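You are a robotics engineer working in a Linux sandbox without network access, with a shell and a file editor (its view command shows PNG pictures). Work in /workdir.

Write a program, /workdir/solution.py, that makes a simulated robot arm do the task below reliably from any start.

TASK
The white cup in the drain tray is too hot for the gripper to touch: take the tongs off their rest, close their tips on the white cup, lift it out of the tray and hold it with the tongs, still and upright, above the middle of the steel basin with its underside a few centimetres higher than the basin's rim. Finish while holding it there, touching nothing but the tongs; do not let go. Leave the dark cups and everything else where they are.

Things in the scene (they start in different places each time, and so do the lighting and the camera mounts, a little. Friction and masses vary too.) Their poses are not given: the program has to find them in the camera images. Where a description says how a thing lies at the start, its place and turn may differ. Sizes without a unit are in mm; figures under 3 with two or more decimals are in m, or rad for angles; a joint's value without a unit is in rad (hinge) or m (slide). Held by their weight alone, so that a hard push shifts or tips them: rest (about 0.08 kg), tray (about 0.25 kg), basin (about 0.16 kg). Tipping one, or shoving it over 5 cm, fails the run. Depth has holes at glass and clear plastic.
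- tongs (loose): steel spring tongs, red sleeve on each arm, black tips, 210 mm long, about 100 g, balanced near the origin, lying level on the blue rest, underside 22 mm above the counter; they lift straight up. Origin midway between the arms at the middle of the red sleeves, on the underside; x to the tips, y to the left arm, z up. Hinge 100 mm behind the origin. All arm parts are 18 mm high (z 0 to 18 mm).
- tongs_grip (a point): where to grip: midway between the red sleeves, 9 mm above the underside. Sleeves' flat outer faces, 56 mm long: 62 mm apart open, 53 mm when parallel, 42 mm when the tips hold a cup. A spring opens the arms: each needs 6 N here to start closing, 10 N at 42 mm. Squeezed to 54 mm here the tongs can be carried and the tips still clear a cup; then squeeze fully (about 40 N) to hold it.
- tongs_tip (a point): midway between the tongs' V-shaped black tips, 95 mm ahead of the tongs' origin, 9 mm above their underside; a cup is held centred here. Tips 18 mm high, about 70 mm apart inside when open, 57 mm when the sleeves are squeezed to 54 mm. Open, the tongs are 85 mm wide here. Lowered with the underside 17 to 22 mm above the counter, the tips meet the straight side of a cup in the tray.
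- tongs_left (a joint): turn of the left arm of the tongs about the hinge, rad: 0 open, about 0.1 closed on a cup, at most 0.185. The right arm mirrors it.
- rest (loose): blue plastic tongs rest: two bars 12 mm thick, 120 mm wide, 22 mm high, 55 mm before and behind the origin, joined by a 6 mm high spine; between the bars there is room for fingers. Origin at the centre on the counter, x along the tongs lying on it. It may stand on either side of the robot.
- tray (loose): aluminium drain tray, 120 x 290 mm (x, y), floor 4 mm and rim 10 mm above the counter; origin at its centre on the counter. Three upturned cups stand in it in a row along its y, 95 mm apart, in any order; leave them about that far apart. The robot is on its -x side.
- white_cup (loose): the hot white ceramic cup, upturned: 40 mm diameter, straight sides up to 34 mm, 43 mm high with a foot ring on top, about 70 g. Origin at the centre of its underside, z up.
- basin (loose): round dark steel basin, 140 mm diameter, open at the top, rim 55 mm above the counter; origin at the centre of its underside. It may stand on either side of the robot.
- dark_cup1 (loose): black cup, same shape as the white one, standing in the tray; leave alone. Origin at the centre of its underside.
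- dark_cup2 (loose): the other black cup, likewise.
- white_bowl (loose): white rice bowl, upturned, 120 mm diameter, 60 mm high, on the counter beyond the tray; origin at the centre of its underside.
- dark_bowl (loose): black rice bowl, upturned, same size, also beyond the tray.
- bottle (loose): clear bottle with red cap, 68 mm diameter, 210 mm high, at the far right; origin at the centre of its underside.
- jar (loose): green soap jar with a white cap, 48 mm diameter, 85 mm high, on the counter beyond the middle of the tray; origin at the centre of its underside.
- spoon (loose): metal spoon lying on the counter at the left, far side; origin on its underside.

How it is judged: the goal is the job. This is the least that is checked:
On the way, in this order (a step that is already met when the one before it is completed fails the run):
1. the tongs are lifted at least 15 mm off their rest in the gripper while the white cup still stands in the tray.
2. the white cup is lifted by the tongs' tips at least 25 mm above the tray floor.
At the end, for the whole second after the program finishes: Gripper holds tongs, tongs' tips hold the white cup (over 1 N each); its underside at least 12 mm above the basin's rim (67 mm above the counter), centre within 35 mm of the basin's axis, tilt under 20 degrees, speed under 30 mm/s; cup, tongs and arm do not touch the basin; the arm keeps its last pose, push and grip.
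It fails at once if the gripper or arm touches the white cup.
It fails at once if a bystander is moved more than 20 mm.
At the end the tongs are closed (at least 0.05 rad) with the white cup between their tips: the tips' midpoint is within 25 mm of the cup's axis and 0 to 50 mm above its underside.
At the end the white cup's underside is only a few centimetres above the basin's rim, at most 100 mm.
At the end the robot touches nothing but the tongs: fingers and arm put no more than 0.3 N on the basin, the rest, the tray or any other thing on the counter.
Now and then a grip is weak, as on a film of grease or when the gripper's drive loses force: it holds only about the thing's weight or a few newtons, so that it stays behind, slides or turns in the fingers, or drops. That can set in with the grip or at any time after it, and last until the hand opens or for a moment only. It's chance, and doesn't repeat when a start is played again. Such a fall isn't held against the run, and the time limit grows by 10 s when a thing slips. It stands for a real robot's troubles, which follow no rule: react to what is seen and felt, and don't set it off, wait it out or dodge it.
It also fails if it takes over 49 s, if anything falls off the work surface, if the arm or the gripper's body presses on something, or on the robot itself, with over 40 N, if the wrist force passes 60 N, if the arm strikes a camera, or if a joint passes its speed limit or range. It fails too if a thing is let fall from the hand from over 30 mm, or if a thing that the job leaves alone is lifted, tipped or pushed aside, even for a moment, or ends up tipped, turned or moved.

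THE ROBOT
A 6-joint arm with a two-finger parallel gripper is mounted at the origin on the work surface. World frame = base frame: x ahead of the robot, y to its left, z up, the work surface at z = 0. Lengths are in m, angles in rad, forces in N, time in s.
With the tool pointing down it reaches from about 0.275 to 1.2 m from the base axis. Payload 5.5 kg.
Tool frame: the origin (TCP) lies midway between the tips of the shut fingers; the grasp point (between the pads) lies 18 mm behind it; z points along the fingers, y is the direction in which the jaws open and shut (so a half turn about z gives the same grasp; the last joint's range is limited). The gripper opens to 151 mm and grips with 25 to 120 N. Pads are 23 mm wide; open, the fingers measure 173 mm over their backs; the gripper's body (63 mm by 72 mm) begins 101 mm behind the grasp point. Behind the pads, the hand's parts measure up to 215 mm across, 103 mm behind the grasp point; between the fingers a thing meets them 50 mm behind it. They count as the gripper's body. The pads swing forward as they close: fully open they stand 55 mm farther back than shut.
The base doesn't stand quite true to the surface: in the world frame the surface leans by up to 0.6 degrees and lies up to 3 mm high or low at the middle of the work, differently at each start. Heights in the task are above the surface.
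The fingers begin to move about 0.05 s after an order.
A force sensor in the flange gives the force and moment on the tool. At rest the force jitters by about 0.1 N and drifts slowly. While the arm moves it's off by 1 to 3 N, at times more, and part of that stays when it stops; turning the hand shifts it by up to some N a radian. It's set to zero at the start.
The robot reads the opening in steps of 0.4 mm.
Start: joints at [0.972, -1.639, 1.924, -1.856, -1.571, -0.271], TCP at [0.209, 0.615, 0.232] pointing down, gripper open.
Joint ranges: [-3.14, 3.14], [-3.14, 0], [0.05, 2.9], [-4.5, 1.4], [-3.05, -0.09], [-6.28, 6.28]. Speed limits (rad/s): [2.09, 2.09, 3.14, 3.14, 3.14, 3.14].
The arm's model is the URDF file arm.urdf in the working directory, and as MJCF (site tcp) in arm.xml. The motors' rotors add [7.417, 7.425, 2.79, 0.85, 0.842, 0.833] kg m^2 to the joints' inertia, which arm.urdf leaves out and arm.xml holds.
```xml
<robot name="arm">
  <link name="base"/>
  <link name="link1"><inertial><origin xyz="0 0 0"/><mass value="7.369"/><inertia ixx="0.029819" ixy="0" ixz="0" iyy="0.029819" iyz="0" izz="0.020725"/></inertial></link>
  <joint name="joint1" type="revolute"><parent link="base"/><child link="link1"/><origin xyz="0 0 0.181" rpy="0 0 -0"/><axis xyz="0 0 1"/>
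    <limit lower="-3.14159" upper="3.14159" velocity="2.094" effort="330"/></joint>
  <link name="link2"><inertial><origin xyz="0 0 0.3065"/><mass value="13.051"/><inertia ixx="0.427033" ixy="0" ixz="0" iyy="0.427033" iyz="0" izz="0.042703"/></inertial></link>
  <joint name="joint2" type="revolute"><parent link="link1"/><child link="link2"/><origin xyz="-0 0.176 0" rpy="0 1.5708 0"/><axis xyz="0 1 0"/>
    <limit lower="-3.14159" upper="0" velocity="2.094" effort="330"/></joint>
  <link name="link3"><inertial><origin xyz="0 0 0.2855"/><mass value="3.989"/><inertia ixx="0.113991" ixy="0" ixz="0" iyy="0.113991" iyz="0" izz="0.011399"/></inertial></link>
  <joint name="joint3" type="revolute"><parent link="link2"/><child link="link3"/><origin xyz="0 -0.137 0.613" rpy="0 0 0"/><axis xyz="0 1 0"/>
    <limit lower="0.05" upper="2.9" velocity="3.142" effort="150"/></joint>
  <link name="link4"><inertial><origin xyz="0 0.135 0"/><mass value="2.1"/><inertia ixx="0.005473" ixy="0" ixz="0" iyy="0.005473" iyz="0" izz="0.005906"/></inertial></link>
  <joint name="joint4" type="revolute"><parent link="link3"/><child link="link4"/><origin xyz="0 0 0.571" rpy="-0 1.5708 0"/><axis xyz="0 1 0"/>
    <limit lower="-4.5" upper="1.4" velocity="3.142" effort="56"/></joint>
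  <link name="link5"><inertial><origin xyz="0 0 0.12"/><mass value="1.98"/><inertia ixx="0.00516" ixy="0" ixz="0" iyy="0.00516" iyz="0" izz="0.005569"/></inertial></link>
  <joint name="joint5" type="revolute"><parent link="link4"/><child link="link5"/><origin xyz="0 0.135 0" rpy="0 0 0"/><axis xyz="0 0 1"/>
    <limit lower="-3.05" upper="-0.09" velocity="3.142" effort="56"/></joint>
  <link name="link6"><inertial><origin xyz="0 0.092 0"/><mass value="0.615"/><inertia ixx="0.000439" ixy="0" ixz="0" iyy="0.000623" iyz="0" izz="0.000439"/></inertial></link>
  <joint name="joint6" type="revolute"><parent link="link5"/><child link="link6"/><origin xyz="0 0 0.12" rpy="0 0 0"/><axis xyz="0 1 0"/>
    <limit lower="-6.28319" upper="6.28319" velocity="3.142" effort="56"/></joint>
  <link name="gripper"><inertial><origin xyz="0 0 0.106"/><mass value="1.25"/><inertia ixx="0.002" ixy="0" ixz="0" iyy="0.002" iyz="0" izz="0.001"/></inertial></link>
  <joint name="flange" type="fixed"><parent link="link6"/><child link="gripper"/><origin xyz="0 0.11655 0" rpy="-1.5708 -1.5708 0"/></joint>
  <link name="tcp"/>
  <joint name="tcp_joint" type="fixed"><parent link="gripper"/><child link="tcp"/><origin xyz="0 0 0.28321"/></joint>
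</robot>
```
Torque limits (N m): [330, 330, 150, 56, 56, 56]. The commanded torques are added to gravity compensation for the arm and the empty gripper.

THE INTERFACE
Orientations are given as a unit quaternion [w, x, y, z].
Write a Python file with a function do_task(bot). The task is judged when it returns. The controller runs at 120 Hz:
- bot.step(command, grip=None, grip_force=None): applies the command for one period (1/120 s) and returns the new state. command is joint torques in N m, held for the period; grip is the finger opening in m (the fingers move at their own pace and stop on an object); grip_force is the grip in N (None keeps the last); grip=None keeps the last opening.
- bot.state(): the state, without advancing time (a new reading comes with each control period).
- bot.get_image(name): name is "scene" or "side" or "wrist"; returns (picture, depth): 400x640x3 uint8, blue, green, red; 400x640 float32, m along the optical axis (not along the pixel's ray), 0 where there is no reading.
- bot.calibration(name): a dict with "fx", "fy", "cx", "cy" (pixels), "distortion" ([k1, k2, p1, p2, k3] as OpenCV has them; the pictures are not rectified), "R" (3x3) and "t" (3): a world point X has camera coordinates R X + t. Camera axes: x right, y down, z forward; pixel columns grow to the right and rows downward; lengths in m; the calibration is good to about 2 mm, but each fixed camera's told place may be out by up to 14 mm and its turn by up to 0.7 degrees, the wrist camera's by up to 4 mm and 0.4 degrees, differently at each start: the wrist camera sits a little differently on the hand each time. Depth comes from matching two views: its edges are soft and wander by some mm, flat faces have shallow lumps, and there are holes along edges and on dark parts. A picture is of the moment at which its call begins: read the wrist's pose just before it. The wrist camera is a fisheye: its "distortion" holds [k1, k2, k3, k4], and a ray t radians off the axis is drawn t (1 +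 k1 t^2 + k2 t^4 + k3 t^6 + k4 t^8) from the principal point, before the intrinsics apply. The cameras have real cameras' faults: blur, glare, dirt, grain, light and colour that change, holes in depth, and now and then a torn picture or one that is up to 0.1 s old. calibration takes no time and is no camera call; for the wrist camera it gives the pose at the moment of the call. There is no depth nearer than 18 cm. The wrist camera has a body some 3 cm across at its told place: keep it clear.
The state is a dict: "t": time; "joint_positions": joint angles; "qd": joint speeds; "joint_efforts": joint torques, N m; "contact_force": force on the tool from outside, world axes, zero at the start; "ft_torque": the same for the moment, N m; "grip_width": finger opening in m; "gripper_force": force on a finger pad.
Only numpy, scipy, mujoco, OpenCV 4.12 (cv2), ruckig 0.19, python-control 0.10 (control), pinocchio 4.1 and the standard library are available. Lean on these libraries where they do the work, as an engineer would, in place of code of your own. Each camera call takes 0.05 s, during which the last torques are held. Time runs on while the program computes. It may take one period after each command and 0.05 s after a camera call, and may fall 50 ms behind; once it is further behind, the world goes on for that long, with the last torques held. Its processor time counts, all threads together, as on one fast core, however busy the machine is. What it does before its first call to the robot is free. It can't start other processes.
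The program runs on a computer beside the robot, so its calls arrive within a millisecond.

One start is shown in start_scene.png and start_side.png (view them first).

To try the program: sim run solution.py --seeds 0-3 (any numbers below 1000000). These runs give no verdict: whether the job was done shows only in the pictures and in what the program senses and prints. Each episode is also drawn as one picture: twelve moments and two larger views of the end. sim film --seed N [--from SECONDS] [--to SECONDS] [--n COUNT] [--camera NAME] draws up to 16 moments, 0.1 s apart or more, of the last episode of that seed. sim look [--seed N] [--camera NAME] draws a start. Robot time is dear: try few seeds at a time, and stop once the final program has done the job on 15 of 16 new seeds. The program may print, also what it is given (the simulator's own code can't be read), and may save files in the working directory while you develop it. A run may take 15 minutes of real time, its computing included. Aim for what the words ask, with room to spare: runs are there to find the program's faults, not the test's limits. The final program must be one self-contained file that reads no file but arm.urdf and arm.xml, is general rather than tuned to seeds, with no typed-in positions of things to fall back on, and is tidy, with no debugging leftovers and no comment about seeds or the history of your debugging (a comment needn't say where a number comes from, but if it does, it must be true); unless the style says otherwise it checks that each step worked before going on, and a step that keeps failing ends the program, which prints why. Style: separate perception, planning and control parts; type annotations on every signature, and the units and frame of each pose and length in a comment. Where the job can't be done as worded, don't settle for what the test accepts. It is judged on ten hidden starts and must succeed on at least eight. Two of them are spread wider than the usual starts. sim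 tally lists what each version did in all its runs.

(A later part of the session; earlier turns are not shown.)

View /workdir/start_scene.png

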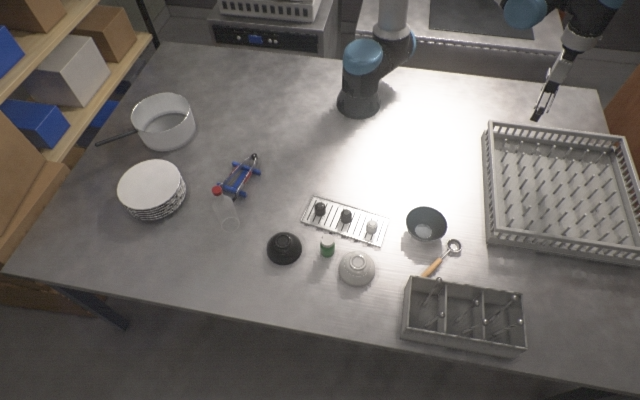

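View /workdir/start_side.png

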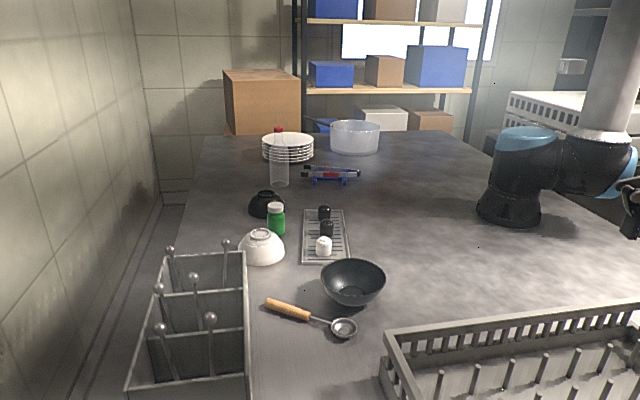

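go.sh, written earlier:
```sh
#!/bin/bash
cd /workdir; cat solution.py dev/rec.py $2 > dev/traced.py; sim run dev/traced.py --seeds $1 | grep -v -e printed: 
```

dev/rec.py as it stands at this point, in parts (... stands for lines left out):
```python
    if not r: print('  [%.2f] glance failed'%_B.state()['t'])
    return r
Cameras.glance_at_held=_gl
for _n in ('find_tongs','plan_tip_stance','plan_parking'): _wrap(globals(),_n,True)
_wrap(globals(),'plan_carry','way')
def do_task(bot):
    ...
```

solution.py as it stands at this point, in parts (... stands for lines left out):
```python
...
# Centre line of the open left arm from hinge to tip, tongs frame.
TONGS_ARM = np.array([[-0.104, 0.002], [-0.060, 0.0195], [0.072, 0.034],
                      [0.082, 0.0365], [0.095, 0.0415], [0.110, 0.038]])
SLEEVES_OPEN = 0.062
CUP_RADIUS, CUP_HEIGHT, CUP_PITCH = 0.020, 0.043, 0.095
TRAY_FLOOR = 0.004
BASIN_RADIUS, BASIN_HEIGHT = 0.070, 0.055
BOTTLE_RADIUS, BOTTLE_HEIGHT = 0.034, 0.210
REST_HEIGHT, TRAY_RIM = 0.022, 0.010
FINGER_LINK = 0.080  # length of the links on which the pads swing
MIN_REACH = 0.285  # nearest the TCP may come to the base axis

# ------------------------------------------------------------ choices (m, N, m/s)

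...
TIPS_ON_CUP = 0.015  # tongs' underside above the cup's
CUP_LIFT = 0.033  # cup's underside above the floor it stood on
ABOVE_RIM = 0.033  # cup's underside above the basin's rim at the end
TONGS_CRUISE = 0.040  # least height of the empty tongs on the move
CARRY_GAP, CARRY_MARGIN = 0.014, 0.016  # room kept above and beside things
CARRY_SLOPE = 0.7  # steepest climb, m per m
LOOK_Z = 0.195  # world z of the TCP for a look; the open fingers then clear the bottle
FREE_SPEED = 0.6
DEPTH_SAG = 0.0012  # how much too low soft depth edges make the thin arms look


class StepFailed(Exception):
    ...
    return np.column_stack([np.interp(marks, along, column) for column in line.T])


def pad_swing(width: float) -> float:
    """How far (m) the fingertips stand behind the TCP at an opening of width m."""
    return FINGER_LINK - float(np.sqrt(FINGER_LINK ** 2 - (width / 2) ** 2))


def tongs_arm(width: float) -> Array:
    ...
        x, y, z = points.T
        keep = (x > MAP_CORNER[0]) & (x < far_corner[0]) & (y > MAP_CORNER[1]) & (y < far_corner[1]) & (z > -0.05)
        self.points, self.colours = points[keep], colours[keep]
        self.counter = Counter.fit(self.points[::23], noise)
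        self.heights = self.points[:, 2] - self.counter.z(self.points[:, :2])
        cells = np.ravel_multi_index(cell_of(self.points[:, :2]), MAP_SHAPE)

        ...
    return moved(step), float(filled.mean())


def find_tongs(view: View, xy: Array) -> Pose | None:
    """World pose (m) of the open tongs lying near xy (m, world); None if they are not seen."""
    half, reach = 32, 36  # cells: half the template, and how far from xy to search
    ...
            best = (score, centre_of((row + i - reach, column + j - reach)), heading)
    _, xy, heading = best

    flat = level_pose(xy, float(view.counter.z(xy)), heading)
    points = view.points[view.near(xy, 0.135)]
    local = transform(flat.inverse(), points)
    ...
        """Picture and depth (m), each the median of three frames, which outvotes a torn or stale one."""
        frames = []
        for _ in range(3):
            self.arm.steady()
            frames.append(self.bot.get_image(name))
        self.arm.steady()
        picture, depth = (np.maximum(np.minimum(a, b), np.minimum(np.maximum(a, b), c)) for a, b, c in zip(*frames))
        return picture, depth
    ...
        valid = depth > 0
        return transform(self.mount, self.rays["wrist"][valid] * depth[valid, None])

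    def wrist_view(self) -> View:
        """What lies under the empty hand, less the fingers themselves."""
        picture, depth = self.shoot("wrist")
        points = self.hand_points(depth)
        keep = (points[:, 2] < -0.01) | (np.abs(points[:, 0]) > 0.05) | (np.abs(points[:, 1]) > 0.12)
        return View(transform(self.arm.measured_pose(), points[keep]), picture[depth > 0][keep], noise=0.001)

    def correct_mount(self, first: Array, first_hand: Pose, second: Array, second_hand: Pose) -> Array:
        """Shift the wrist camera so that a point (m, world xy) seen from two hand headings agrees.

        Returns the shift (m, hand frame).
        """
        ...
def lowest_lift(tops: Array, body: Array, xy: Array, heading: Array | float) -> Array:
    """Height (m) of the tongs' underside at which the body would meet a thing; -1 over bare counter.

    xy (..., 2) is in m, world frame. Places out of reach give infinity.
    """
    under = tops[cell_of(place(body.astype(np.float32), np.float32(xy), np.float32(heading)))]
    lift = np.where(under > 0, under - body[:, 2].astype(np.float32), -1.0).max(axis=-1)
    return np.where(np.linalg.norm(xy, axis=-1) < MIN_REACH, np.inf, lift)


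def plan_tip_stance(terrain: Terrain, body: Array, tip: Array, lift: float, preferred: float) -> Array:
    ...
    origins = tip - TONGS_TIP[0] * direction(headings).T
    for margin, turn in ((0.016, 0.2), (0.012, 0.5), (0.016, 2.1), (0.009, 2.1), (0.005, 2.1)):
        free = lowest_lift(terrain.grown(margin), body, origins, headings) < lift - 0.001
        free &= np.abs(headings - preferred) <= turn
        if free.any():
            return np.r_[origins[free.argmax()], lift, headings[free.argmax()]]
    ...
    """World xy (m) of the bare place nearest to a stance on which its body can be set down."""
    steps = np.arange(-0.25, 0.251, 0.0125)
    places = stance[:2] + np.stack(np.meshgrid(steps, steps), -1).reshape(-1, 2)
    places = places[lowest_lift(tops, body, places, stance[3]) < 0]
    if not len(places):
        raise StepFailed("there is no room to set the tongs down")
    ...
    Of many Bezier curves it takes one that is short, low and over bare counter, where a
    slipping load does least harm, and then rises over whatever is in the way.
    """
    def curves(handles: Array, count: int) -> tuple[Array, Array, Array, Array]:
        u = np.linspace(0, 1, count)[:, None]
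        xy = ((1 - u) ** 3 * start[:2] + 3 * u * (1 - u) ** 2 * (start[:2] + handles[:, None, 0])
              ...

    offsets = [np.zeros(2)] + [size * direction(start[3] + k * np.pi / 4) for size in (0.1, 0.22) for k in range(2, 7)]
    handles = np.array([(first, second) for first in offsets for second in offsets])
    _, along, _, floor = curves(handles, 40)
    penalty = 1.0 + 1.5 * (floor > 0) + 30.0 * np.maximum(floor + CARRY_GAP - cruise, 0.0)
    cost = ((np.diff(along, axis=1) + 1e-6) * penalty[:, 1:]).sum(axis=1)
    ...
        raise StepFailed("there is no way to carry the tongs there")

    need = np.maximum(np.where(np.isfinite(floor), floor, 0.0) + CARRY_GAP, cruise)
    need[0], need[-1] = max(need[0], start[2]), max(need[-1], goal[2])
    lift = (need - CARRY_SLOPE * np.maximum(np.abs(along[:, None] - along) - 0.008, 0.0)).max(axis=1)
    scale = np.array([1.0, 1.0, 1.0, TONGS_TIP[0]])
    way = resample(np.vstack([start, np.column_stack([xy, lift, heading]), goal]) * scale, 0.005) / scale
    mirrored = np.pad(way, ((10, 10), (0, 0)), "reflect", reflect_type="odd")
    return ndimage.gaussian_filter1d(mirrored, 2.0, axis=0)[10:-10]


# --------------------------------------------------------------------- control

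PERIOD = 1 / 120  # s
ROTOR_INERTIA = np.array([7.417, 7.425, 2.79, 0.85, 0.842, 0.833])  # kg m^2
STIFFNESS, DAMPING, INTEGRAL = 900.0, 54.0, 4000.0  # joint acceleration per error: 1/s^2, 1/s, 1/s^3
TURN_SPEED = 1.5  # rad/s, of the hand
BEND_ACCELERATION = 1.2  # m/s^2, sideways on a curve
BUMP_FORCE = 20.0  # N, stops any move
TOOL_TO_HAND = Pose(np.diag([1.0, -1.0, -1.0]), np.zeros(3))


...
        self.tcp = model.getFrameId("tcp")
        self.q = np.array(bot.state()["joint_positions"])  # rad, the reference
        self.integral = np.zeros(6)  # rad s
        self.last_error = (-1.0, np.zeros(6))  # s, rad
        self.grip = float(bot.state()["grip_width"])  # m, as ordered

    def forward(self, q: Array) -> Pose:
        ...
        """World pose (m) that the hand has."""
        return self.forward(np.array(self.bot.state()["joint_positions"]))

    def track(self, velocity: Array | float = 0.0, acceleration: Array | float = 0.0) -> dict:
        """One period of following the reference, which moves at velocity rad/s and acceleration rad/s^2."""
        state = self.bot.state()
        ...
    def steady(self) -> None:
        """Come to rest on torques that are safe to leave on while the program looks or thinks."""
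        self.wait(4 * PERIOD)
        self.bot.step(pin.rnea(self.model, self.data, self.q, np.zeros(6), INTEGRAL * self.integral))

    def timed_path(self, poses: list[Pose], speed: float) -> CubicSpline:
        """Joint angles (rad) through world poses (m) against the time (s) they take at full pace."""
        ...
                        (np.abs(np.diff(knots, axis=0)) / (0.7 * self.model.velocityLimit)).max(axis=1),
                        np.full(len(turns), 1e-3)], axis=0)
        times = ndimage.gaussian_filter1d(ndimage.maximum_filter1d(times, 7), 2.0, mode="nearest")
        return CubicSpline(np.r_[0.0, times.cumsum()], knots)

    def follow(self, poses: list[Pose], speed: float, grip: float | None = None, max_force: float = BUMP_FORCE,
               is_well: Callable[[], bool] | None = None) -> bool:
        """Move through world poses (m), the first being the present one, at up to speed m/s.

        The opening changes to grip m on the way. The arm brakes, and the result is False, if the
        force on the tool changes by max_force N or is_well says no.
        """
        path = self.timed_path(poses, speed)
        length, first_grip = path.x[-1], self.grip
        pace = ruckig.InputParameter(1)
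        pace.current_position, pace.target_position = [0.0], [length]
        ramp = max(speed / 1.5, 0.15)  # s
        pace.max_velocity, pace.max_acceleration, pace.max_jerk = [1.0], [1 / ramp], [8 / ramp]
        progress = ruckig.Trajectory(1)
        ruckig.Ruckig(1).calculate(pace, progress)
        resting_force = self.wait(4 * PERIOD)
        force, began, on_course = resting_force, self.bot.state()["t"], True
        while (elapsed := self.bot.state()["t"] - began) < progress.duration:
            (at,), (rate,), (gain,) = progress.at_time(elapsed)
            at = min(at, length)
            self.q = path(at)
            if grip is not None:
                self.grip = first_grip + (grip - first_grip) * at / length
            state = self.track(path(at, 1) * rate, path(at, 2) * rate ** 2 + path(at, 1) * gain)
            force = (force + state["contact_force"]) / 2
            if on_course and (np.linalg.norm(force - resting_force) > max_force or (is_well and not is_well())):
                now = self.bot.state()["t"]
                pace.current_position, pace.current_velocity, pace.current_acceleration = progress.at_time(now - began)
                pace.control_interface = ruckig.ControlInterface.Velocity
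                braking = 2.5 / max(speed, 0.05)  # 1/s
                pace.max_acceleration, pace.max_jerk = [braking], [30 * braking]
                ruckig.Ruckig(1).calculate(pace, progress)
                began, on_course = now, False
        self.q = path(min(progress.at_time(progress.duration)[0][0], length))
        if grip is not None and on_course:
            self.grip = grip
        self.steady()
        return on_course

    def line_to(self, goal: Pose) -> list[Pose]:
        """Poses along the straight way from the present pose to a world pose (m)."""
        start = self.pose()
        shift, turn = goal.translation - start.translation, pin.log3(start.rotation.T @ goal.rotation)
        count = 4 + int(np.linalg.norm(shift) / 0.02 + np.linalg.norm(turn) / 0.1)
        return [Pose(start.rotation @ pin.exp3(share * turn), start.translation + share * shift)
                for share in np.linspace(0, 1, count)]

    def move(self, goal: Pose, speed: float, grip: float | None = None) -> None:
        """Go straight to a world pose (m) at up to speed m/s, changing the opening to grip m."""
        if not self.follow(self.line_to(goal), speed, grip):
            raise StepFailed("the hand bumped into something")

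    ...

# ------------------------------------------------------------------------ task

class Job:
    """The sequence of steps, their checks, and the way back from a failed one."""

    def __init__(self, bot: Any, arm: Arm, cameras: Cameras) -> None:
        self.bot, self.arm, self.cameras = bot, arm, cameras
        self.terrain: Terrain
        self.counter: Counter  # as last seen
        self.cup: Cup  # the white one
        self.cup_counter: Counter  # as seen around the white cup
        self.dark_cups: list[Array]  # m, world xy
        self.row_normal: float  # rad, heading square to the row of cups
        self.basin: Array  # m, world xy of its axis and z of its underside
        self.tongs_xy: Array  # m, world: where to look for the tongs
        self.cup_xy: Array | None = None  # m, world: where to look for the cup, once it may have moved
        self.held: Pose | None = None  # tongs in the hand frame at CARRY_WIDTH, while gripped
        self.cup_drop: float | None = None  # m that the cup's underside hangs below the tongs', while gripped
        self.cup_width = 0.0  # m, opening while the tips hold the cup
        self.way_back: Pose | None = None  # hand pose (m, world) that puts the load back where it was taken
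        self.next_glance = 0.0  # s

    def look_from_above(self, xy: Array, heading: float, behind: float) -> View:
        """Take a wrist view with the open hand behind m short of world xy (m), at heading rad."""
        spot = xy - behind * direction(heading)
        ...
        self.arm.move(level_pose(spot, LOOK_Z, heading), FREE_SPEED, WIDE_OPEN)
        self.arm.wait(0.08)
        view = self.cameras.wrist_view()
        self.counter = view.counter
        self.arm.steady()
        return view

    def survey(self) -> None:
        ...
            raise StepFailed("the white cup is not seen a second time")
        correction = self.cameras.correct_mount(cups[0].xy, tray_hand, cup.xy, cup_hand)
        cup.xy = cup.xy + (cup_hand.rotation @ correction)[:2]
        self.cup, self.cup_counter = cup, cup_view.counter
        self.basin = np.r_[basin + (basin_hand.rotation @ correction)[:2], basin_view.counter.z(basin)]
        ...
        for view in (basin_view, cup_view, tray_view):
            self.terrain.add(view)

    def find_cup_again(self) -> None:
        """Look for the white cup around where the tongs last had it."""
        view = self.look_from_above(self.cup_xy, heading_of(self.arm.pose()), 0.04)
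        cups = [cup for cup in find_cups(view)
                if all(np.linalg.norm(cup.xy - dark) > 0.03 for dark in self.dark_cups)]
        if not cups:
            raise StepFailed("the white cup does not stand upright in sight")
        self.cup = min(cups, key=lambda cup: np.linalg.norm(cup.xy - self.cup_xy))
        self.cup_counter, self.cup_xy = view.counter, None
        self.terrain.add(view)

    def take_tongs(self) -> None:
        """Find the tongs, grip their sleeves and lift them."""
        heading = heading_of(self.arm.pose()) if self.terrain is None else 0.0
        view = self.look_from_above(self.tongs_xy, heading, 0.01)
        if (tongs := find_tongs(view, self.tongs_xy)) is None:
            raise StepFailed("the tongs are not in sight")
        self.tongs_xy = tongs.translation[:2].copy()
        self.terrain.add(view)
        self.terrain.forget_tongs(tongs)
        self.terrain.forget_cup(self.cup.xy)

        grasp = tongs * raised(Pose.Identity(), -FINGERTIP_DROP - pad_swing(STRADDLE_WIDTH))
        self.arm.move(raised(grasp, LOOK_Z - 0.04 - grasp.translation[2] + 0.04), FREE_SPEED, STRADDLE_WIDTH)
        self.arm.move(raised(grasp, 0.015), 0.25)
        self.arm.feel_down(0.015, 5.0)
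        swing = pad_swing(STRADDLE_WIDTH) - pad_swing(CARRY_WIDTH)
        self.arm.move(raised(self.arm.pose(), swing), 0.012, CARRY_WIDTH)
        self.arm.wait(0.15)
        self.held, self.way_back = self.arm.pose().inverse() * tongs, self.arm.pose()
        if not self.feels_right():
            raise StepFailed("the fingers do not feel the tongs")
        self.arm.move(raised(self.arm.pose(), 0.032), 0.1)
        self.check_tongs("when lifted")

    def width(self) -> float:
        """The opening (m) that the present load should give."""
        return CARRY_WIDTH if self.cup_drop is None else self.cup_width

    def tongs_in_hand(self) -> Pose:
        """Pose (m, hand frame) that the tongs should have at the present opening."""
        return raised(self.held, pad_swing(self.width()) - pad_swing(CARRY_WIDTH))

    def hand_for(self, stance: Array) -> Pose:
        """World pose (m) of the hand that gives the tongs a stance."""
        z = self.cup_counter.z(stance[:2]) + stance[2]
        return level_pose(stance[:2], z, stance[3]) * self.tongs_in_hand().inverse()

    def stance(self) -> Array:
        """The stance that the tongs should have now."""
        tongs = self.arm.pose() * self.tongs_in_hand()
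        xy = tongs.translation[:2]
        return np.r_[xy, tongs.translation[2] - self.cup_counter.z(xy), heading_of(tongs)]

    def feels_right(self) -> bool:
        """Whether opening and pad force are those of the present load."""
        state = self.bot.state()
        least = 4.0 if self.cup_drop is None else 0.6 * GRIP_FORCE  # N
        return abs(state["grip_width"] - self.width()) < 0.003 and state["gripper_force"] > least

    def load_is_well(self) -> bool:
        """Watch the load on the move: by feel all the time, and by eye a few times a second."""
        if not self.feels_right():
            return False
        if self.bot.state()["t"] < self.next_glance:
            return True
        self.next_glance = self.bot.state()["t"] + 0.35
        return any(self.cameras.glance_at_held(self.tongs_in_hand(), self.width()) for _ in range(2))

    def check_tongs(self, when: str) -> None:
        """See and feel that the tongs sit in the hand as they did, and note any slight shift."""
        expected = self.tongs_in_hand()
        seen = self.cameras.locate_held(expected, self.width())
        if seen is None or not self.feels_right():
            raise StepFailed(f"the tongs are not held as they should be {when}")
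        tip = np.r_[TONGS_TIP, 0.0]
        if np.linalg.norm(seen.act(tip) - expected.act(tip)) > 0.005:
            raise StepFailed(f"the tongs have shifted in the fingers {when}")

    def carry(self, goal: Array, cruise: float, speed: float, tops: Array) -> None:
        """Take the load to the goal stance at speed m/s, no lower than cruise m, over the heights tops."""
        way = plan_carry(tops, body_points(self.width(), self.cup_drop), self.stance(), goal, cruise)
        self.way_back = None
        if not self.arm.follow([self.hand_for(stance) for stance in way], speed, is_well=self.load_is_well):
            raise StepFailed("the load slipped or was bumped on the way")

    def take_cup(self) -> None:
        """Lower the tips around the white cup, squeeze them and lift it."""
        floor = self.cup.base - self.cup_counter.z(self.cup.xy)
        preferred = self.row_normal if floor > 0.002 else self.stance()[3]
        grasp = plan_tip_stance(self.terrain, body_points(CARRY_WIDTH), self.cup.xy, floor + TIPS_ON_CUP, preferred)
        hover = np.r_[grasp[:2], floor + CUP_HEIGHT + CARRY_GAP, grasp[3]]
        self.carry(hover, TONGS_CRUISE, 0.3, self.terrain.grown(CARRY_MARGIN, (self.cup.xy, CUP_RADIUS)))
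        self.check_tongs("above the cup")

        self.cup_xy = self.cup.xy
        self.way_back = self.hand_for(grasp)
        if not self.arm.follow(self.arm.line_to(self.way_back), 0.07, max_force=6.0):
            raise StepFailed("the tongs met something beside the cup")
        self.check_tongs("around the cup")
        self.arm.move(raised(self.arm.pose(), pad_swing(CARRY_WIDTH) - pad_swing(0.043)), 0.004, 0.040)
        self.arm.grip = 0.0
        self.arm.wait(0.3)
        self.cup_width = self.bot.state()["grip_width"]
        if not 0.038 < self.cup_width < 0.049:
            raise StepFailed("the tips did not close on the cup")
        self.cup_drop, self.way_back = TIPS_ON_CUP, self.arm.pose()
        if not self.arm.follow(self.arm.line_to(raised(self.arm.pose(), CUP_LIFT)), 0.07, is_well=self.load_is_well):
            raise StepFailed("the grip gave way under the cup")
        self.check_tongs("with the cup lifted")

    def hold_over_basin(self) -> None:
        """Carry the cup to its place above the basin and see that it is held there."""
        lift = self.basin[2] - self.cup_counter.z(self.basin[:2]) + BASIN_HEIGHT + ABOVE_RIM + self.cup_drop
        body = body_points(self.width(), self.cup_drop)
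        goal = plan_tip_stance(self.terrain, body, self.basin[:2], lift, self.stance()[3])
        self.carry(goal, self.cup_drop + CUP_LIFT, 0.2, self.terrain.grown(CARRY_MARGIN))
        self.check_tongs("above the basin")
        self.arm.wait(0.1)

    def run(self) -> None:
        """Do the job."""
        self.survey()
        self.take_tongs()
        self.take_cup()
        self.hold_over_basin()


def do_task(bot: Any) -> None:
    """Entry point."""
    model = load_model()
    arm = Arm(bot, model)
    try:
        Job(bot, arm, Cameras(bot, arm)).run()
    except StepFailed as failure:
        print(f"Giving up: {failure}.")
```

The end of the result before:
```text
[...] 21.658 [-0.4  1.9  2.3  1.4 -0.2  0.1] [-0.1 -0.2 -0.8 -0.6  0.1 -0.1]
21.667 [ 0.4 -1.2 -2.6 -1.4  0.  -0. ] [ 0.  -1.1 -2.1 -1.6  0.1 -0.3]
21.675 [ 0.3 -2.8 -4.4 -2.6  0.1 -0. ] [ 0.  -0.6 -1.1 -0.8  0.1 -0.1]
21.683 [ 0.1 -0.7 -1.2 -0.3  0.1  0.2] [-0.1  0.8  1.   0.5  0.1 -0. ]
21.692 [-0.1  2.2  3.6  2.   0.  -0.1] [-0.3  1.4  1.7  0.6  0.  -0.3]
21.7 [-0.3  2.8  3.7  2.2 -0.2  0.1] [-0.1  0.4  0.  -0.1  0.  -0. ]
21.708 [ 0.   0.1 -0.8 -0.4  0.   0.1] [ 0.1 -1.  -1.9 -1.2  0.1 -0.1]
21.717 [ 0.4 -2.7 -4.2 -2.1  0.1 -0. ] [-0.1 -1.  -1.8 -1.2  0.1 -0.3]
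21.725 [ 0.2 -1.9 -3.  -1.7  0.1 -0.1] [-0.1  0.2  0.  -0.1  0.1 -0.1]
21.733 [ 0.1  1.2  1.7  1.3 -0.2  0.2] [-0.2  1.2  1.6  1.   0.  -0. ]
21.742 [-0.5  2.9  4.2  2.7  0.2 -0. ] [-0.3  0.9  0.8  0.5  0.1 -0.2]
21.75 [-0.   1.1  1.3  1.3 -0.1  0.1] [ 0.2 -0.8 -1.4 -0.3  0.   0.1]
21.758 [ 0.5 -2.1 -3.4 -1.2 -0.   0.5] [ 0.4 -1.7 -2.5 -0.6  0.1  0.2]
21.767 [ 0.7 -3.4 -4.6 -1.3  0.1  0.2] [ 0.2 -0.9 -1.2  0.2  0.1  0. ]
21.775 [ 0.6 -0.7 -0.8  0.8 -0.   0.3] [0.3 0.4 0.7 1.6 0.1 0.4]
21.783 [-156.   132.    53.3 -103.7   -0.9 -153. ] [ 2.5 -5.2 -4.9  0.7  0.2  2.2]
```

```bash
cd /workdir; python3 - <<'EOF'
s=open('solution.py').read()
def rep(a,b,n=1):
    global s
    assert s.count(a)>=1,a
    s=s.replace(a,b) if n==0 else s.replace(a,b,n)
def between(a,b,new):
    global s
    i=s.index(a); j=s.index(b,i); s=s[:i]+new+s[j:]

# perception
between('def find_tongs','    flat = level_pose','''def tongs_spot(view: View, xy: Array) -> tuple[Array, float]:
    """World xy (m) and heading (rad) at which the open tongs best match the ridges around xy."""
    half, reach = 32, 36  # cells: half the template, and how far from xy to search
    height = np.clip(view.height_map, 0.0, 0.08)
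    ridges = np.minimum(cv2.morphologyEx(height, cv2.MORPH_TOPHAT, ring(0.0, 0.012)), 0.015)
    row, column = cell_of(xy)
    size = 2 * (half + reach) + 1
    window = np.pad(ridges, half + reach)[row:row + size, column:column + size]
    outline = tongs_outline(SLEEVES_OPEN, 0.002)
    best = (-np.inf, xy, 0.0)
    for heading in np.radians(np.arange(-180, 180, 4)):
        cells = np.rint(place(outline, np.zeros(2), heading) / CELL).astype(int) + half
        template = np.zeros((2 * half + 1,) * 2, np.float32)
        np.add.at(template, tuple(cells.T), 1.0)
        template = cv2.GaussianBlur(template, (0, 0), 0.8) - cv2.GaussianBlur(template, (0, 0), 3.0)
        _, score, _, (j, i) = cv2.minMaxLoc(cv2.matchTemplate(window, template, cv2.TM_CCORR))
        if score > best[0]:
            best = (score, centre_of((row + i - reach, column + j - reach)), heading)
    return best[1:]


def measure_tongs(view: View, xy: Array, heading: float) -> Pose | None:
    """World pose (m) of the open tongs lying at about xy (m, world) and heading rad; None if they don't."""
''')
between('    def wrist_view','    def correct_mount','''    def wrist_view(self) -> View:
        """What lies under the empty hand, less the fingers and the stray readings along their edges."""
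        picture, depth = self.shoot("wrist")
        x, y, z = self.hand_points(depth).T
        fingers = np.zeros(depth.shape, np.uint8)
        fingers[depth > 0] = (z > 0.0) & (np.abs(x) < 0.05) & (np.abs(y) < 0.12)
        depth[cv2.dilate(fingers, np.ones((41, 61), np.uint8)) > 0] = 0.0
        return View(transform(self.arm.measured_pose(), self.hand_points(depth)), picture[depth > 0], noise=0.001)

''')
rep('''def pad_swing(width: float) -> float:
    """How far (m) the fingertips stand behind the TCP at an opening of width m."""
    return FINGER_LINK - float(np.sqrt(FINGER_LINK ** 2 - (width / 2) ** 2))
''','''def pad_swing(width: float, force: float = 0.0) -> float:
    """How far (m) the fingertips stand behind the TCP at an opening of width m, pressing with force N."""
    return FINGER_LINK - float(np.sqrt(FINGER_LINK ** 2 - (width / 2) ** 2) + PAD_GIVE * np.sqrt(force))
''')
rep("MIN_REACH = 0.285  # nearest the TCP may come to the base axis\n","PAD_GIVE = 0.0003  # m by which pressing pads creep forward, per square root of the force in N\nSPRING_FORCE = 7.0  # N on each pad from the tongs at CARRY_WIDTH\nMIN_REACH = 0.30  # nearest the TCP should come to the base axis\n")

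# planning
rep('''    xy (..., 2) is in m, world frame. Places out of reach give infinity.
''','''    xy (..., 2) is in m, world frame, and heading in rad.
''')
rep('''    lift = np.where(under > 0, under - body[:, 2].astype(np.float32), -1.0).max(axis=-1)
    return np.where(np.linalg.norm(xy, axis=-1) < MIN_REACH, np.inf, lift)
''','''    return np.where(under > 0, under - body[:, 2].astype(np.float32), -1.0).max(axis=-1)
''')
rep("free &= np.abs(headings - preferred) <= turn","free &= (np.abs(headings - preferred) <= turn) & (np.linalg.norm(origins, axis=1) > MIN_REACH)")
rep("places = places[lowest_lift(tops, body, places, stance[3]) < 0]","places = places[(lowest_lift(tops, body, places, stance[3]) < 0) & (np.linalg.norm(places, axis=1) > MIN_REACH)]")
between("    _, along, _, floor = curves(handles, 40)","    need[0], need[-1]",'''    xy, along, _, floor = curves(handles, 40)
    penalty = (1.0 + 2.0 * (floor > 0) + 60.0 * np.maximum(floor + CARRY_GAP - cruise, 0.0)
               + 1000.0 * np.maximum(MIN_REACH + 0.02 - np.linalg.norm(xy, axis=2), 0.0))
    cost = (np.diff(along, axis=1) * penalty[:, 1:]).sum(axis=1)
    xy, along, heading, floor = (value[0] for value in curves(handles[[cost.argmin()]], 200))

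    need = np.maximum(floor + CARRY_GAP, cruise)
''')
rep("    def curves(handles","    goal = np.r_[goal[:3], start[3] + (goal[3] - start[3] + np.pi) % (2 * np.pi) - np.pi]\n\n    def curves(handles")

# control
rep("STIFFNESS, DAMPING, INTEGRAL = 900.0, 54.0, 4000.0  #","STIFFNESS, DAMPING, INTEGRAL = 480.0, 36.0, 2000.0  #")
rep("BEND_ACCELERATION = 1.2 ","BEND_ACCELERATION = 0.8 ")
rep("TOOL_TO_HAND =","CAMERA_PAUSE = 0.05 + PERIOD  # s for which a torque stays on when a picture follows it\nGLANCE_INTERVAL = 0.35  # s between looks at the load on the move\nTOOL_TO_HAND =")
rep("        self.last_error = (-1.0, np.zeros(6))  # s, rad\n","        self.mean_feedback = np.zeros(6)  # rad/s^2, recent\n")
between("    def track(","    def wait(",'''    def track(self, velocity: Array | float = 0.0, acceleration: Array | float = 0.0, coast: bool = False) -> dict:
        """One period of following the reference, which moves at velocity rad/s and acceleration rad/s^2.

        With coast the feedback is its recent mean, so that the torque is safe to leave on for a while.
        """
        state = self.bot.state()
        q = np.array(state["joint_positions"])
        self.integral = np.clip(self.integral + (self.q - q) * PERIOD, -5e-4, 5e-4)
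        feedback = STIFFNESS * (self.q - q) + DAMPING * (velocity - np.array(state["qd"])) + INTEGRAL * self.integral
        self.mean_feedback += 0.05 * (feedback - self.mean_feedback)
        wanted = acceleration + (self.mean_feedback if coast else feedback)
        return self.bot.step(pin.rnea(self.model, self.data, q, np.zeros(6) + velocity, wanted), self.grip, GRIP_FORCE)

''')
rep('''        self.bot.step(pin.rnea(self.model, self.data, self.q, np.zeros(6), INTEGRAL * self.integral))
''','''        self.track(coast=True)
''')
rep('''        return CubicSpline(np.r_[0.0, times.cumsum()], knots)
''','''        ticks = np.linspace(0.0, times.sum(), int(times.sum() / 0.02) + 4)
        angles = CubicSpline(np.r_[0.0, times.cumsum()], knots)(ticks)
        return CubicSpline(ticks, round_off(angles, 2.5))
''')
rep('''    mirrored = np.pad(way, ((10, 10), (0, 0)), "reflect", reflect_type="odd")
    return ndimage.gaussian_filter1d(mirrored, 2.0, axis=0)[10:-10]
''','''    return round_off(way, 2.0)
''')
rep('''def pad_swing(''','''def round_off(line: Array, sigma: float) -> Array:
    """A polyline smoothed over sigma of its points, with its ends kept; same units and frame."""
    extra = int(4 * sigma) + 2
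    mirrored = np.pad(line, ((extra, extra), (0, 0)), "reflect", reflect_type="odd")
    return ndimage.gaussian_filter1d(mirrored, sigma, axis=0)[extra:-extra]


def pad_swing(''')
between("    def follow(","    def line_to(",'''    def follow(self, poses: list[Pose], speed: float, grip: float | None = None, max_force: float = BUMP_FORCE,
               feels_well: Callable[[], bool] | None = None, looks_well: Callable[[], bool] | None = None) -> bool:
        """Move through world poses (m), the first being the present one, at up to speed m/s.

        The opening changes to grip m on the way. The arm brakes, and the result is False, if the
        force on the tool changes by max_force N, if feels_well (asked every period) says no, or if
        looks_well (which takes a picture, and is asked now and then) says no twice running.
        """
        path = self.timed_path(poses, speed)
        length, first_grip = path.x[-1], self.grip
        pace, progress = ruckig.InputParameter(1), ruckig.Trajectory(1)
        pace.current_position, pace.target_position = [0.0], [length]
        ramp = max(speed / 1.5, 0.2)  # s
        pace.max_velocity, pace.max_acceleration, pace.max_jerk = [1.0], [1 / ramp], [8 / ramp]
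        ruckig.Ruckig(1).calculate(pace, progress)

        def reference(elapsed: float) -> tuple[float, Array]:
            (at,), (rate,), _ = progress.at_time(min(elapsed, progress.duration))
            return (at, path(at, 1) * rate) if at < length else (length, np.zeros(6))

        force = resting_force = self.wait(4 * PERIOD)
        began, on_course, next_glance, bad_glances = self.bot.state()["t"], True, GLANCE_INTERVAL / 2, 0
        while (elapsed := self.bot.state()["t"] - began) < progress.duration:
            glance = looks_well is not None and on_course and next_glance < elapsed < progress.duration - 0.1
            hold = CAMERA_PAUSE if glance else PERIOD
            at, velocity = reference(elapsed)
            self.q = path(at)
            if grip is not None:
                self.grip = first_grip + (grip - first_grip) * at / length
            state = self.track(velocity, (reference(elapsed + hold)[1] - velocity) / hold, coast=glance)
            force = force + 0.35 * (state["contact_force"] - force)
            if glance:
                bad_glances = 0 if looks_well() else bad_glances + 1
                next_glance = elapsed + (2 * CAMERA_PAUSE if bad_glances else GLANCE_INTERVAL)
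            if on_course and (np.linalg.norm(force - resting_force) > max_force or bad_glances > 1
                              or (feels_well is not None and not feels_well())):
                now = self.bot.state()["t"]
                pace.current_position, pace.current_velocity, pace.current_acceleration = progress.at_time(now - began)
                pace.control_interface = ruckig.ControlInterface.Velocity
                braking = 2.0 / max(speed, 0.05)  # 1/s
                pace.max_acceleration, pace.max_jerk = [braking], [25 * braking]
                ruckig.Ruckig(1).calculate(pace, progress)
                began, on_course = now, False
        self.q = path(reference(progress.duration)[0])
        if grip is not None and on_course:
            self.grip = grip
        self.steady()
        return on_course

''')

# task
between("class Job:","    def look_from_above",'''class Job:
    """The sequence of steps, their checks, and the way back from a failed one."""

    def __init__(self, bot: Any, arm: Arm, cameras: Cameras) -> None:
        self.bot, self.arm, self.cameras = bot, arm, cameras
        self.terrain: Terrain
        self.cup: Cup  # the white one
        self.counter: Counter  # as seen around the white cup
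        self.dark_cups: list[Array]  # m, world xy
        self.row_normal: float  # rad, heading square to the row of cups
        self.basin: Array  # m, world xy of its axis and z of its underside
        self.tongs_xy: Array  # m, world: where the tongs were last known to be
        self.tongs_heading = 0.0  # rad, likewise
        self.cup_xy: Array | None = None  # m, world: where the cup was last known to be, if it may have moved
        self.held: Pose | None = None  # tongs in the hand frame at CARRY_WIDTH, while they are gripped
        self.cup_width: float | None = None  # m, the opening while the tips hold the cup
        self.support: float | None = None  # m, height of what the load can be put straight back on

''')
rep('''        self.counter = view.counter
        self.arm.steady()
''','''        self.arm.steady()
''')
rep("self.cup_counter","self.counter",0)
between("    def find_cup_again","def do_task",'''    def find_cup_again(self) -> None:
        """Look for the white cup around where the tongs last had it."""
        view = self.look_from_above(self.cup_xy, self.tongs_heading, 0.03)
        cups = [cup for cup in find_cups(view)
                if all(np.linalg.norm(cup.xy - dark) > 0.03 for dark in self.dark_cups)]
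        if not cups:
            raise StepFailed("the white cup is not seen standing upright")
        self.cup = min(cups, key=lambda cup: np.linalg.norm(cup.xy - self.cup_xy))
        self.counter, self.cup_xy = view.counter, None
        self.terrain.add(view)

    def find_tongs(self) -> Pose:
        """World pose (m) of the tongs, from a look that has them well in the middle."""
        xy, heading = self.tongs_xy, self.tongs_heading
        for _ in range(3):
            view, aim = self.look_from_above(xy, heading, 0.02), xy
            xy, heading = tongs_spot(view, aim)
            tongs = measure_tongs(view, xy, heading)
            if tongs is not None and np.linalg.norm(xy - aim) < 0.03:
                self.tongs_xy, self.tongs_heading = xy, heading
                self.terrain.add(view)
                self.terrain.forget_tongs(tongs)
                self.terrain.forget_cup(self.cup.xy)
                self.support = max(float(tongs.translation[2] - view.counter.z(xy)), 0.0)
                return tongs
        raise StepFailed("the tongs are not in sight")

    def take_tongs(self) -> None:
        """Grip the tongs' sleeves and lift them."""
        tongs = self.find_tongs()
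        x, y, _ = tongs.actInv(np.r_[self.cup.xy, self.cup.base])
        if abs(x) < CUP_RADIUS + 0.030 and abs(y) < CUP_RADIUS + STRADDLE_WIDTH / 2 + 0.035:
            raise StepFailed("the tongs lie too near the hot cup to be gripped")
        grasp = tongs * raised(Pose.Identity(), -FINGERTIP_DROP - pad_swing(STRADDLE_WIDTH))
        self.arm.move(raised(grasp, LOOK_Z + 0.02 - grasp.translation[2]), FREE_SPEED)
        self.arm.move(raised(grasp, 0.07), 0.35, STRADDLE_WIDTH)
        self.arm.move(raised(grasp, 0.014), 0.15)
        self.arm.feel_down(0.014, 4.0)
        swing = pad_swing(STRADDLE_WIDTH) - pad_swing(CARRY_WIDTH, SPRING_FORCE)
        self.arm.move(raised(self.arm.pose(), swing), 0.015, CARRY_WIDTH)
        self.arm.wait(0.1)
        self.held = self.arm.pose().inverse() * tongs
        if not self.feels_well():
            raise StepFailed("the fingers do not feel the tongs")
        self.arm.move(raised(self.arm.pose(), TONGS_LIFT), 0.1)
        self.check_load("when lifted")

    def width(self) -> float:
        """The opening (m) that the present load should give."""
        return CARRY_WIDTH if self.cup_width is None else self.cup_width

    def body(self) -> Array:
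        """The body of the hand and its present load."""
        return body_points(self.width(), None if self.cup_width is None else TIPS_ON_CUP)

    def tongs_in_hand(self) -> Pose:
        """Pose (m, hand frame) that the tongs should have with the present load."""
        if self.cup_width is None:
            return self.held
        return raised(self.held, pad_swing(self.cup_width, GRIP_FORCE) - pad_swing(CARRY_WIDTH, SPRING_FORCE))

    def hand_for(self, stance: Array) -> Pose:
        """World pose (m) of the hand that gives the tongs a stance."""
        z = self.counter.z(stance[:2]) + stance[2]
        return level_pose(stance[:2], z, stance[3]) * self.tongs_in_hand().inverse()

    def stance(self) -> Array:
        """The stance that the tongs should have now."""
        tongs = self.arm.pose() * self.tongs_in_hand()
        xy = tongs.translation[:2]
        return np.r_[xy, tongs.translation[2] - self.counter.z(xy), heading_of(tongs)]

    def feels_well(self) -> bool:
        """Whether opening and pad force are those of the present load; if so, notes where the load is."""
        state = self.bot.state()
        force = SPRING_FORCE if self.cup_width is None else GRIP_FORCE
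        if abs(state["grip_width"] - self.width()) > 0.003 or state["gripper_force"] < 0.5 * force:
            return False
        stance = self.stance()
        self.tongs_xy, self.tongs_heading = stance[:2], stance[3]
        if self.cup_width is not None:
            self.cup_xy = stance[:2] + TONGS_TIP[0] * direction(stance[3])
        return True

    def looks_well(self) -> bool:
        """Whether a glance shows the tongs in their place in the hand."""
        return self.cameras.glance_at_held(self.tongs_in_hand(), self.width())

    def check_load(self, when: str) -> None:
        """See and feel that the tongs sit in the hand as they should."""
        expected = self.tongs_in_hand()
        seen = self.cameras.locate_held(expected, self.width())
        if seen is None or not self.feels_well():
            raise StepFailed(f"the tongs are not properly held {when}")
        tip = np.r_[TONGS_TIP, 0.0]
        if np.linalg.norm(seen.act(tip) - expected.act(tip)) > 0.005:
            raise StepFailed(f"the tongs have shifted in the fingers {when}")

    def move_load(self, poses: list[Pose], speed: float, max_force: float = BUMP_FORCE) -> None:
        """Follow world poses (m) of the hand at up to speed m/s, watching the load."""
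        if not self.arm.follow(poses, speed, None, max_force, self.feels_well, self.looks_well):
            raise StepFailed("the load slipped or met something")

    def way_to(self, goal: Array, cruise: float, tops: Array) -> list[Pose]:
        """World poses (m) of the hand that take the load to a stance, at cruise m or higher, over tops."""
        return [self.hand_for(stance) for stance in plan_carry(tops, self.body(), self.stance(), goal, cruise)]

    def take_cup(self) -> None:
        """Lower the tips around the white cup, squeeze them and lift it."""
        floor = float(self.cup.base - self.counter.z(self.cup.xy))
        in_tray = floor > TRAY_FLOOR / 2
        preferred = self.row_normal if in_tray else self.tongs_heading
        grasp = plan_tip_stance(self.terrain, self.body(), self.cup.xy, floor + TIPS_ON_CUP, preferred)
        hover = np.r_[grasp[:2], floor + CUP_HEIGHT + CARRY_GAP, grasp[3]]
        self.support = None
        self.move_load(self.way_to(hover, TONGS_CRUISE, self.terrain.grown(CARRY_MARGIN, self.cup_zone())), 0.3)
        self.check_load("above the cup")

        self.cup_xy, self.support = self.cup.xy, TRAY_RIM if in_tray else 0.0
        self.move_load(self.arm.line_to(self.hand_for(grasp)), 0.07, max_force=8.0)
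        self.check_load("around the cup")
        swing = pad_swing(CARRY_WIDTH, SPRING_FORCE) - pad_swing(SLEEVES_ON_CUP, GRIP_FORCE)
        self.arm.move(raised(self.arm.pose(), swing), swing / 0.4, SLEEVES_ON_CUP - 0.003)
        self.arm.grip = 0.0
        self.arm.wait(0.2)
        width = self.bot.state()["grip_width"]
        if abs(width - SLEEVES_ON_CUP) > 0.005:
            raise StepFailed("the tips did not close on the cup")
        self.cup_width = width
        self.move_load(self.arm.line_to(raised(self.arm.pose(), CUP_LIFT)), 0.07)
        self.check_load("with the cup lifted")

    def hold_over_basin(self) -> None:
        """Carry the cup to its place above the basin and see that it is held there."""
        lift = self.basin[2] - self.counter.z(self.basin[:2]) + BASIN_HEIGHT + ABOVE_RIM + TIPS_ON_CUP
        goal = plan_tip_stance(self.terrain, self.body(), self.basin[:2], lift, self.tongs_heading)
        self.support = None
        self.move_load(self.way_to(goal, TIPS_ON_CUP + CUP_LIFT, self.terrain.grown(CARRY_MARGIN)), 0.2)
        self.check_load("above the basin")
        self.arm.wait(0.1)

    def cup_zone(self) -> tuple[Array, float] | None:
        """World xy and radius (m) of the disc in which the white cup stands; None while it is in the tips."""
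        if self.cup_width is not None:
            return None
        return (self.cup.xy, CUP_RADIUS) if self.cup_xy is None else (self.cup_xy, CUP_RADIUS + 0.025)

    def put_down(self) -> None:
        """Set down whatever is still in the hand, let go of it and draw the hand up."""
        if self.held is not None:
            self.arm.wait(0.1)
            state = self.bot.state()
            if self.cup_width is None or abs(state["grip_width"] - self.cup_width) > 0.006:
                self.cup_width, self.arm.grip = None, CARRY_WIDTH
            if state["gripper_force"] > 0.5:
                self.lower_load()
            self.held = self.cup_width = None
        self.arm.grip = STRADDLE_WIDTH
        self.arm.wait(0.3)
        here = self.arm.pose()
        self.arm.follow(self.arm.line_to(level_pose(here.translation, LOOK_Z + 0.02, heading_of(here))),
                        0.35, max_force=2 * BUMP_FORCE)

    def lower_load(self) -> None:
        """Bring the cup, if any, and then the tongs down on what they came from or on bare counter."""
        if self.support is None:
            stance, tops = self.stance(), self.terrain.grown(0.012, self.cup_zone())
            spot = plan_parking(tops, self.body(), stance)
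            if np.linalg.norm(spot - stance[:2]) > 0.005:
                way = self.way_to(np.r_[spot, stance[2:]], min(stance[2], TONGS_CRUISE), tops)
                self.arm.follow(way, 0.2, feels_well=lambda: self.bot.state()["gripper_force"] > 0.5)
            stance, self.support = self.stance(), 0.0
            self.tongs_xy = stance[:2]
            if self.cup_width is not None:
                self.cup_xy = stance[:2] + TONGS_TIP[0] * direction(stance[3])
            if self.bot.state()["gripper_force"] <= 0.5:
                return
        if self.cup_width is not None:
            self.sink_to((TRAY_FLOOR if self.support > 0 else 0.0) + TIPS_ON_CUP, 12.0)
            self.arm.move(raised(self.arm.pose(), -0.002), 0.005, CARRY_WIDTH)
            self.cup_width = None
        self.sink_to(self.support, 8.0)

    def sink_to(self, lift: float, max_force: float) -> None:
        """Lower the tongs' underside to a height of lift m, or until that takes max_force N."""
        drop = self.stance()[2] - lift
        if drop > 0.02 and not self.arm.follow(self.arm.line_to(raised(self.arm.pose(), 0.015 - drop)),
                                               0.08, max_force=max_force):
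            return
        self.arm.feel_down(max(self.stance()[2] - lift, 0.001), max_force)

    def run(self) -> None:
        """Do the job, starting again from the tongs whenever a step fails."""
        self.survey()
        for tries_left in range(ATTEMPTS - 1, -1, -1):
            try:
                if self.cup_xy is not None:
                    self.find_cup_again()
                self.take_tongs()
                self.take_cup()
                self.hold_over_basin()
                return
            except StepFailed as failure:
                self.put_down()
                if not tries_left:
                    raise
                print(f"Trying again: {failure}.")


''')
rep("SLEEVES_OPEN = 0.062\n","SLEEVES_OPEN, SLEEVES_ON_CUP = 0.062, 0.042\n")
rep("TONGS_CRUISE =","TONGS_LIFT = 0.030  # tongs' underside above what they lay on\nTONGS_CRUISE =")
rep("FREE_SPEED = 0.6\n","FREE_SPEED = 0.6\nATTEMPTS = 5\n")
open('solution.py','w').write(s)
r=open('dev/rec.py').read().replace("'find_tongs','plan_tip","'measure_tongs','plan_tip"); open('dev/rec.py','w').write(r)
EOF
dev/go.sh 2-5
```

```text
seed 2: ran (23.92 s, 0.17 s of it while the program computed)
  peaks (forces smoothed over 0.04 s; joint_speed as a share of its limit): {'wrist_N': 4.47, 'joint_speed': 0.7}
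      [6.1-6.1] correct_mount [0.0019, 0.0001, 0.0]
      [0.1-6.1] survey 
      [8.0-8.0] measure_tongs ([357.0, -352.6, 20.0], [0.0, -0.1, -14.7])
      [13.1] held exp ([-0.0, -0.0, 8.9], [0.0, 0.0, -0.0]) seen ([0.1, 0.2, 8.8], [0.0, -0.1, 0.1]) w 54.3 F 7.4
      [6.1-13.4] take_tongs 
      [13.4-13.4] plan_tip_stance [0.5317, -0.0017, 0.019, 0.2096]
      [13.4] way len 0.43 lift 0.040-0.061
      [15.5] held exp ([-0.0, -0.0, 8.9], [0.0, 0.0, -0.0]) seen ([0.1, 0.1, 8.8], [0.0, -0.1, 0.1]) w 54.3 F 7.4
      [16.8] held exp ([-0.0, -0.0, 8.9], [0.0, 0.0, -0.0]) seen ([0.1, -0.1, 8.8], [0.0, -0.0, 0.2]) w 54.3 F 7.4
      [19.0] held exp ([-0.0, -0.0, 5.8], [0.0, 0.0, -0.0]) seen ([-0.0, 0.4, 5.4], [-0.0, -0.9, 0.0]) w 41.4 F 41.0
      [13.4-19.3] take_cup 
      [19.3-19.3] plan_tip_stance [0.449, 0.3426, 0.1035, 0.2096]
      [19.3] way len 0.48 lift 0.048-0.104
      [22.1] held exp ([-0.0, -0.0, 5.8], [0.0, 0.0, -0.0]) seen ([-0.0, 0.1, 5.6], [-0.0, -0.7, 0.3]) w 41.4 F 41.0
      [19.3-22.5] hold_over_basin 
    data/run_1549754.pkl
seed 3: ran (24.22 s, 0.19 s of it while the program computed)
  peaks (forces smoothed over 0.04 s; joint_speed as a share of its limit): {'wrist_N': 5.44, 'joint_speed': 0.69}
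      [6.3-6.3] correct_mount [-0.0018, -0.0029, 0.0]
      [0.1-6.3] survey 
      [8.2-8.2] measure_tongs ([467.4, 390.3, 22.0], [-0.0, -0.5, 2.1])
      [13.1] held exp ([-0.1, 0.0, 8.9], [0.0, 0.0, 0.0]) seen ([-0.0, -1.9, 9.0], [0.0, -0.1, 0.1]) w 54.3 F 7.3
      [6.3-13.4] take_tongs 
      [13.4-13.4] plan_tip_stance [0.5811, -0.0065, 0.019, -0.1244]
      [13.4] way len 0.51 lift 0.040-0.061
      [15.8] held exp ([-0.1, 0.0, 8.9], [0.0, 0.0, 0.0]) seen ([-0.0, -1.8, 9.2], [0.0, 0.0, 0.1]) w 54.3 F 7.3
      [17.1] held exp ([-0.1, 0.0, 8.9], [0.0, 0.0, 0.0]) seen ([-0.0, -1.7, 9.2], [0.0, 0.0, -0.1]) w 54.3 F 7.3
      [19.3] held exp ([-0.1, 0.0, 5.8], [0.0, 0.0, 0.0]) seen ([-0.0, -1.8, 6.0], [-0.0, -0.6, 0.2]) w 41.4 F 41.0
      [13.4-19.6] take_cup 
      [19.6-19.6] plan_tip_stance [0.327, -0.3111, 0.1023, -0.1244]
      [19.6] way len 0.48 lift 0.048-0.102
      [22.4] held exp ([-0.1, 0.0, 5.8], [0.0, 0.0, 0.0]) seen ([-0.0, -1.5, 6.3], [0.0, -0.4, 0.0]) w 41.4 F 41.0
      [19.6-22.8] hold_over_basin 
    data/run_1999181.pkl
seed 4: ran (24.3 s, 0.23 s of it while the program computed)
  peaks (forces smoothed over 0.04 s; joint_speed as a share of its limit): {'wrist_N': 5.37, 'joint_speed': 0.69}
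      [6.6-6.6] correct_mount [-0.001, -0.0012, 0.0]
      [0.1-6.6] survey 
      [8.3-8.3] measure_tongs ([455.0, -242.8, 23.1], [0.0, 0.4, -14.9])
      [13.4] held exp ([0.1, -0.0, 8.9], [0.0, -0.0, -0.0]) seen ([0.1, -0.2, 9.6], [0.0, -0.2, 0.1]) w 54.3 F 7.4
      [6.6-13.7] take_tongs 
      [13.7-13.7] plan_tip_stance [0.5615, -0.1423, 0.019, 0.1686]
      [13.7] way len 0.17 lift 0.042-0.061
      [14.9] held exp ([0.1, -0.0, 8.9], [0.0, -0.0, -0.0]) seen ([0.1, -0.1, 9.7], [0.0, -0.0, 0.1]) w 54.3 F 7.4
      [16.2] held exp ([0.1, -0.0, 8.9], [0.0, -0.0, -0.0]) seen ([0.2, -0.3, 9.5], [0.0, -0.1, 0.1]) w 54.3 F 7.4
      [18.4] held exp ([0.1, -0.0, 6.1], [0.0, -0.0, -0.0]) seen ([0.2, -0.1, 7.3], [-0.0, -0.1, 0.1]) w 43.6 F 41.1
      [13.7-18.7] take_cup 
      [18.7-18.7] plan_tip_stance [0.3635, 0.3887, 0.1019, 0.1686]
      [18.7] way len 0.66 lift 0.048-0.102
      [22.5] held exp ([0.1, -0.0, 6.1], [0.0, -0.0, -0.0]) seen ([0.2, -0.2, 7.1], [0.0, -0.3, -0.0]) w 43.6 F 41.1
      [18.7-22.9] hold_over_basin 
    data/run_1781781.pkl
seed 5: ran (23.8 s, 0.23 s of it while the program computed)
  peaks (forces smoothed over 0.04 s; joint_speed as a share of its limit): {'wrist_N': 5.19, 'joint_speed': 0.69}
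      [6.3-6.3] correct_mount [-0.0037, -0.0009, 0.0]
      [0.1-6.3] survey 
      [8.3-8.3] measure_tongs ([486.3, 307.4, 23.8], [0.0, 0.0, -8.0])
      [13.2] held exp ([0.0, 0.0, 8.9], [0.0, -0.0, 0.0]) seen ([0.0, -0.9, 8.6], [0.0, -0.1, -0.1]) w 54.3 F 7.3
      [6.3-13.5] take_tongs 
      [13.5-13.5] plan_tip_stance [0.5557, -0.0932, 0.019, 0.0]
      [13.5] way len 0.51 lift 0.040-0.061
      [15.9] held exp ([0.0, 0.0, 8.9], [0.0, -0.0, 0.0]) seen ([0.0, -0.7, 8.9], [0.0, 0.1, -0.3]) w 54.3 F 7.3
      [17.2] held exp ([0.0, 0.0, 8.9], [0.0, -0.0, 0.0]) seen ([0.0, -1.0, 8.7], [0.0, -0.0, -0.0]) w 54.3 F 7.3
      [19.4] held exp ([0.0, 0.0, 5.8], [0.0, -0.0, 0.0]) seen ([-0.0, -1.0, 5.7], [0.0, -0.7, -0.0]) w 41.4 F 40.9
      [13.5-19.7] take_cup 
      [19.7-19.7] plan_tip_stance [0.4353, -0.3936, 0.1035, 0.0]
      [19.7] way len 0.36 lift 0.048-0.103
      [21.9] held exp ([0.0, 0.0, 5.8], [0.0, -0.0, 0.0]) seen ([0.0, -0.8, 5.8], [0.0, -0.5, -0.1]) w 41.4 F 40.9
      [19.7-22.3] hold_over_basin 
    data/run_2023462.pkl
seed 2 drawn, picture: /workdir/pics/film_23_2.png
seed 3 drawn, picture: /workdir/pics/film_23_3.png
seed 4 drawn, picture: /workdir/pics/film_23_4.png
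seed 5 drawn, picture: /workdir/pics/film_23_5.png
4 run
```

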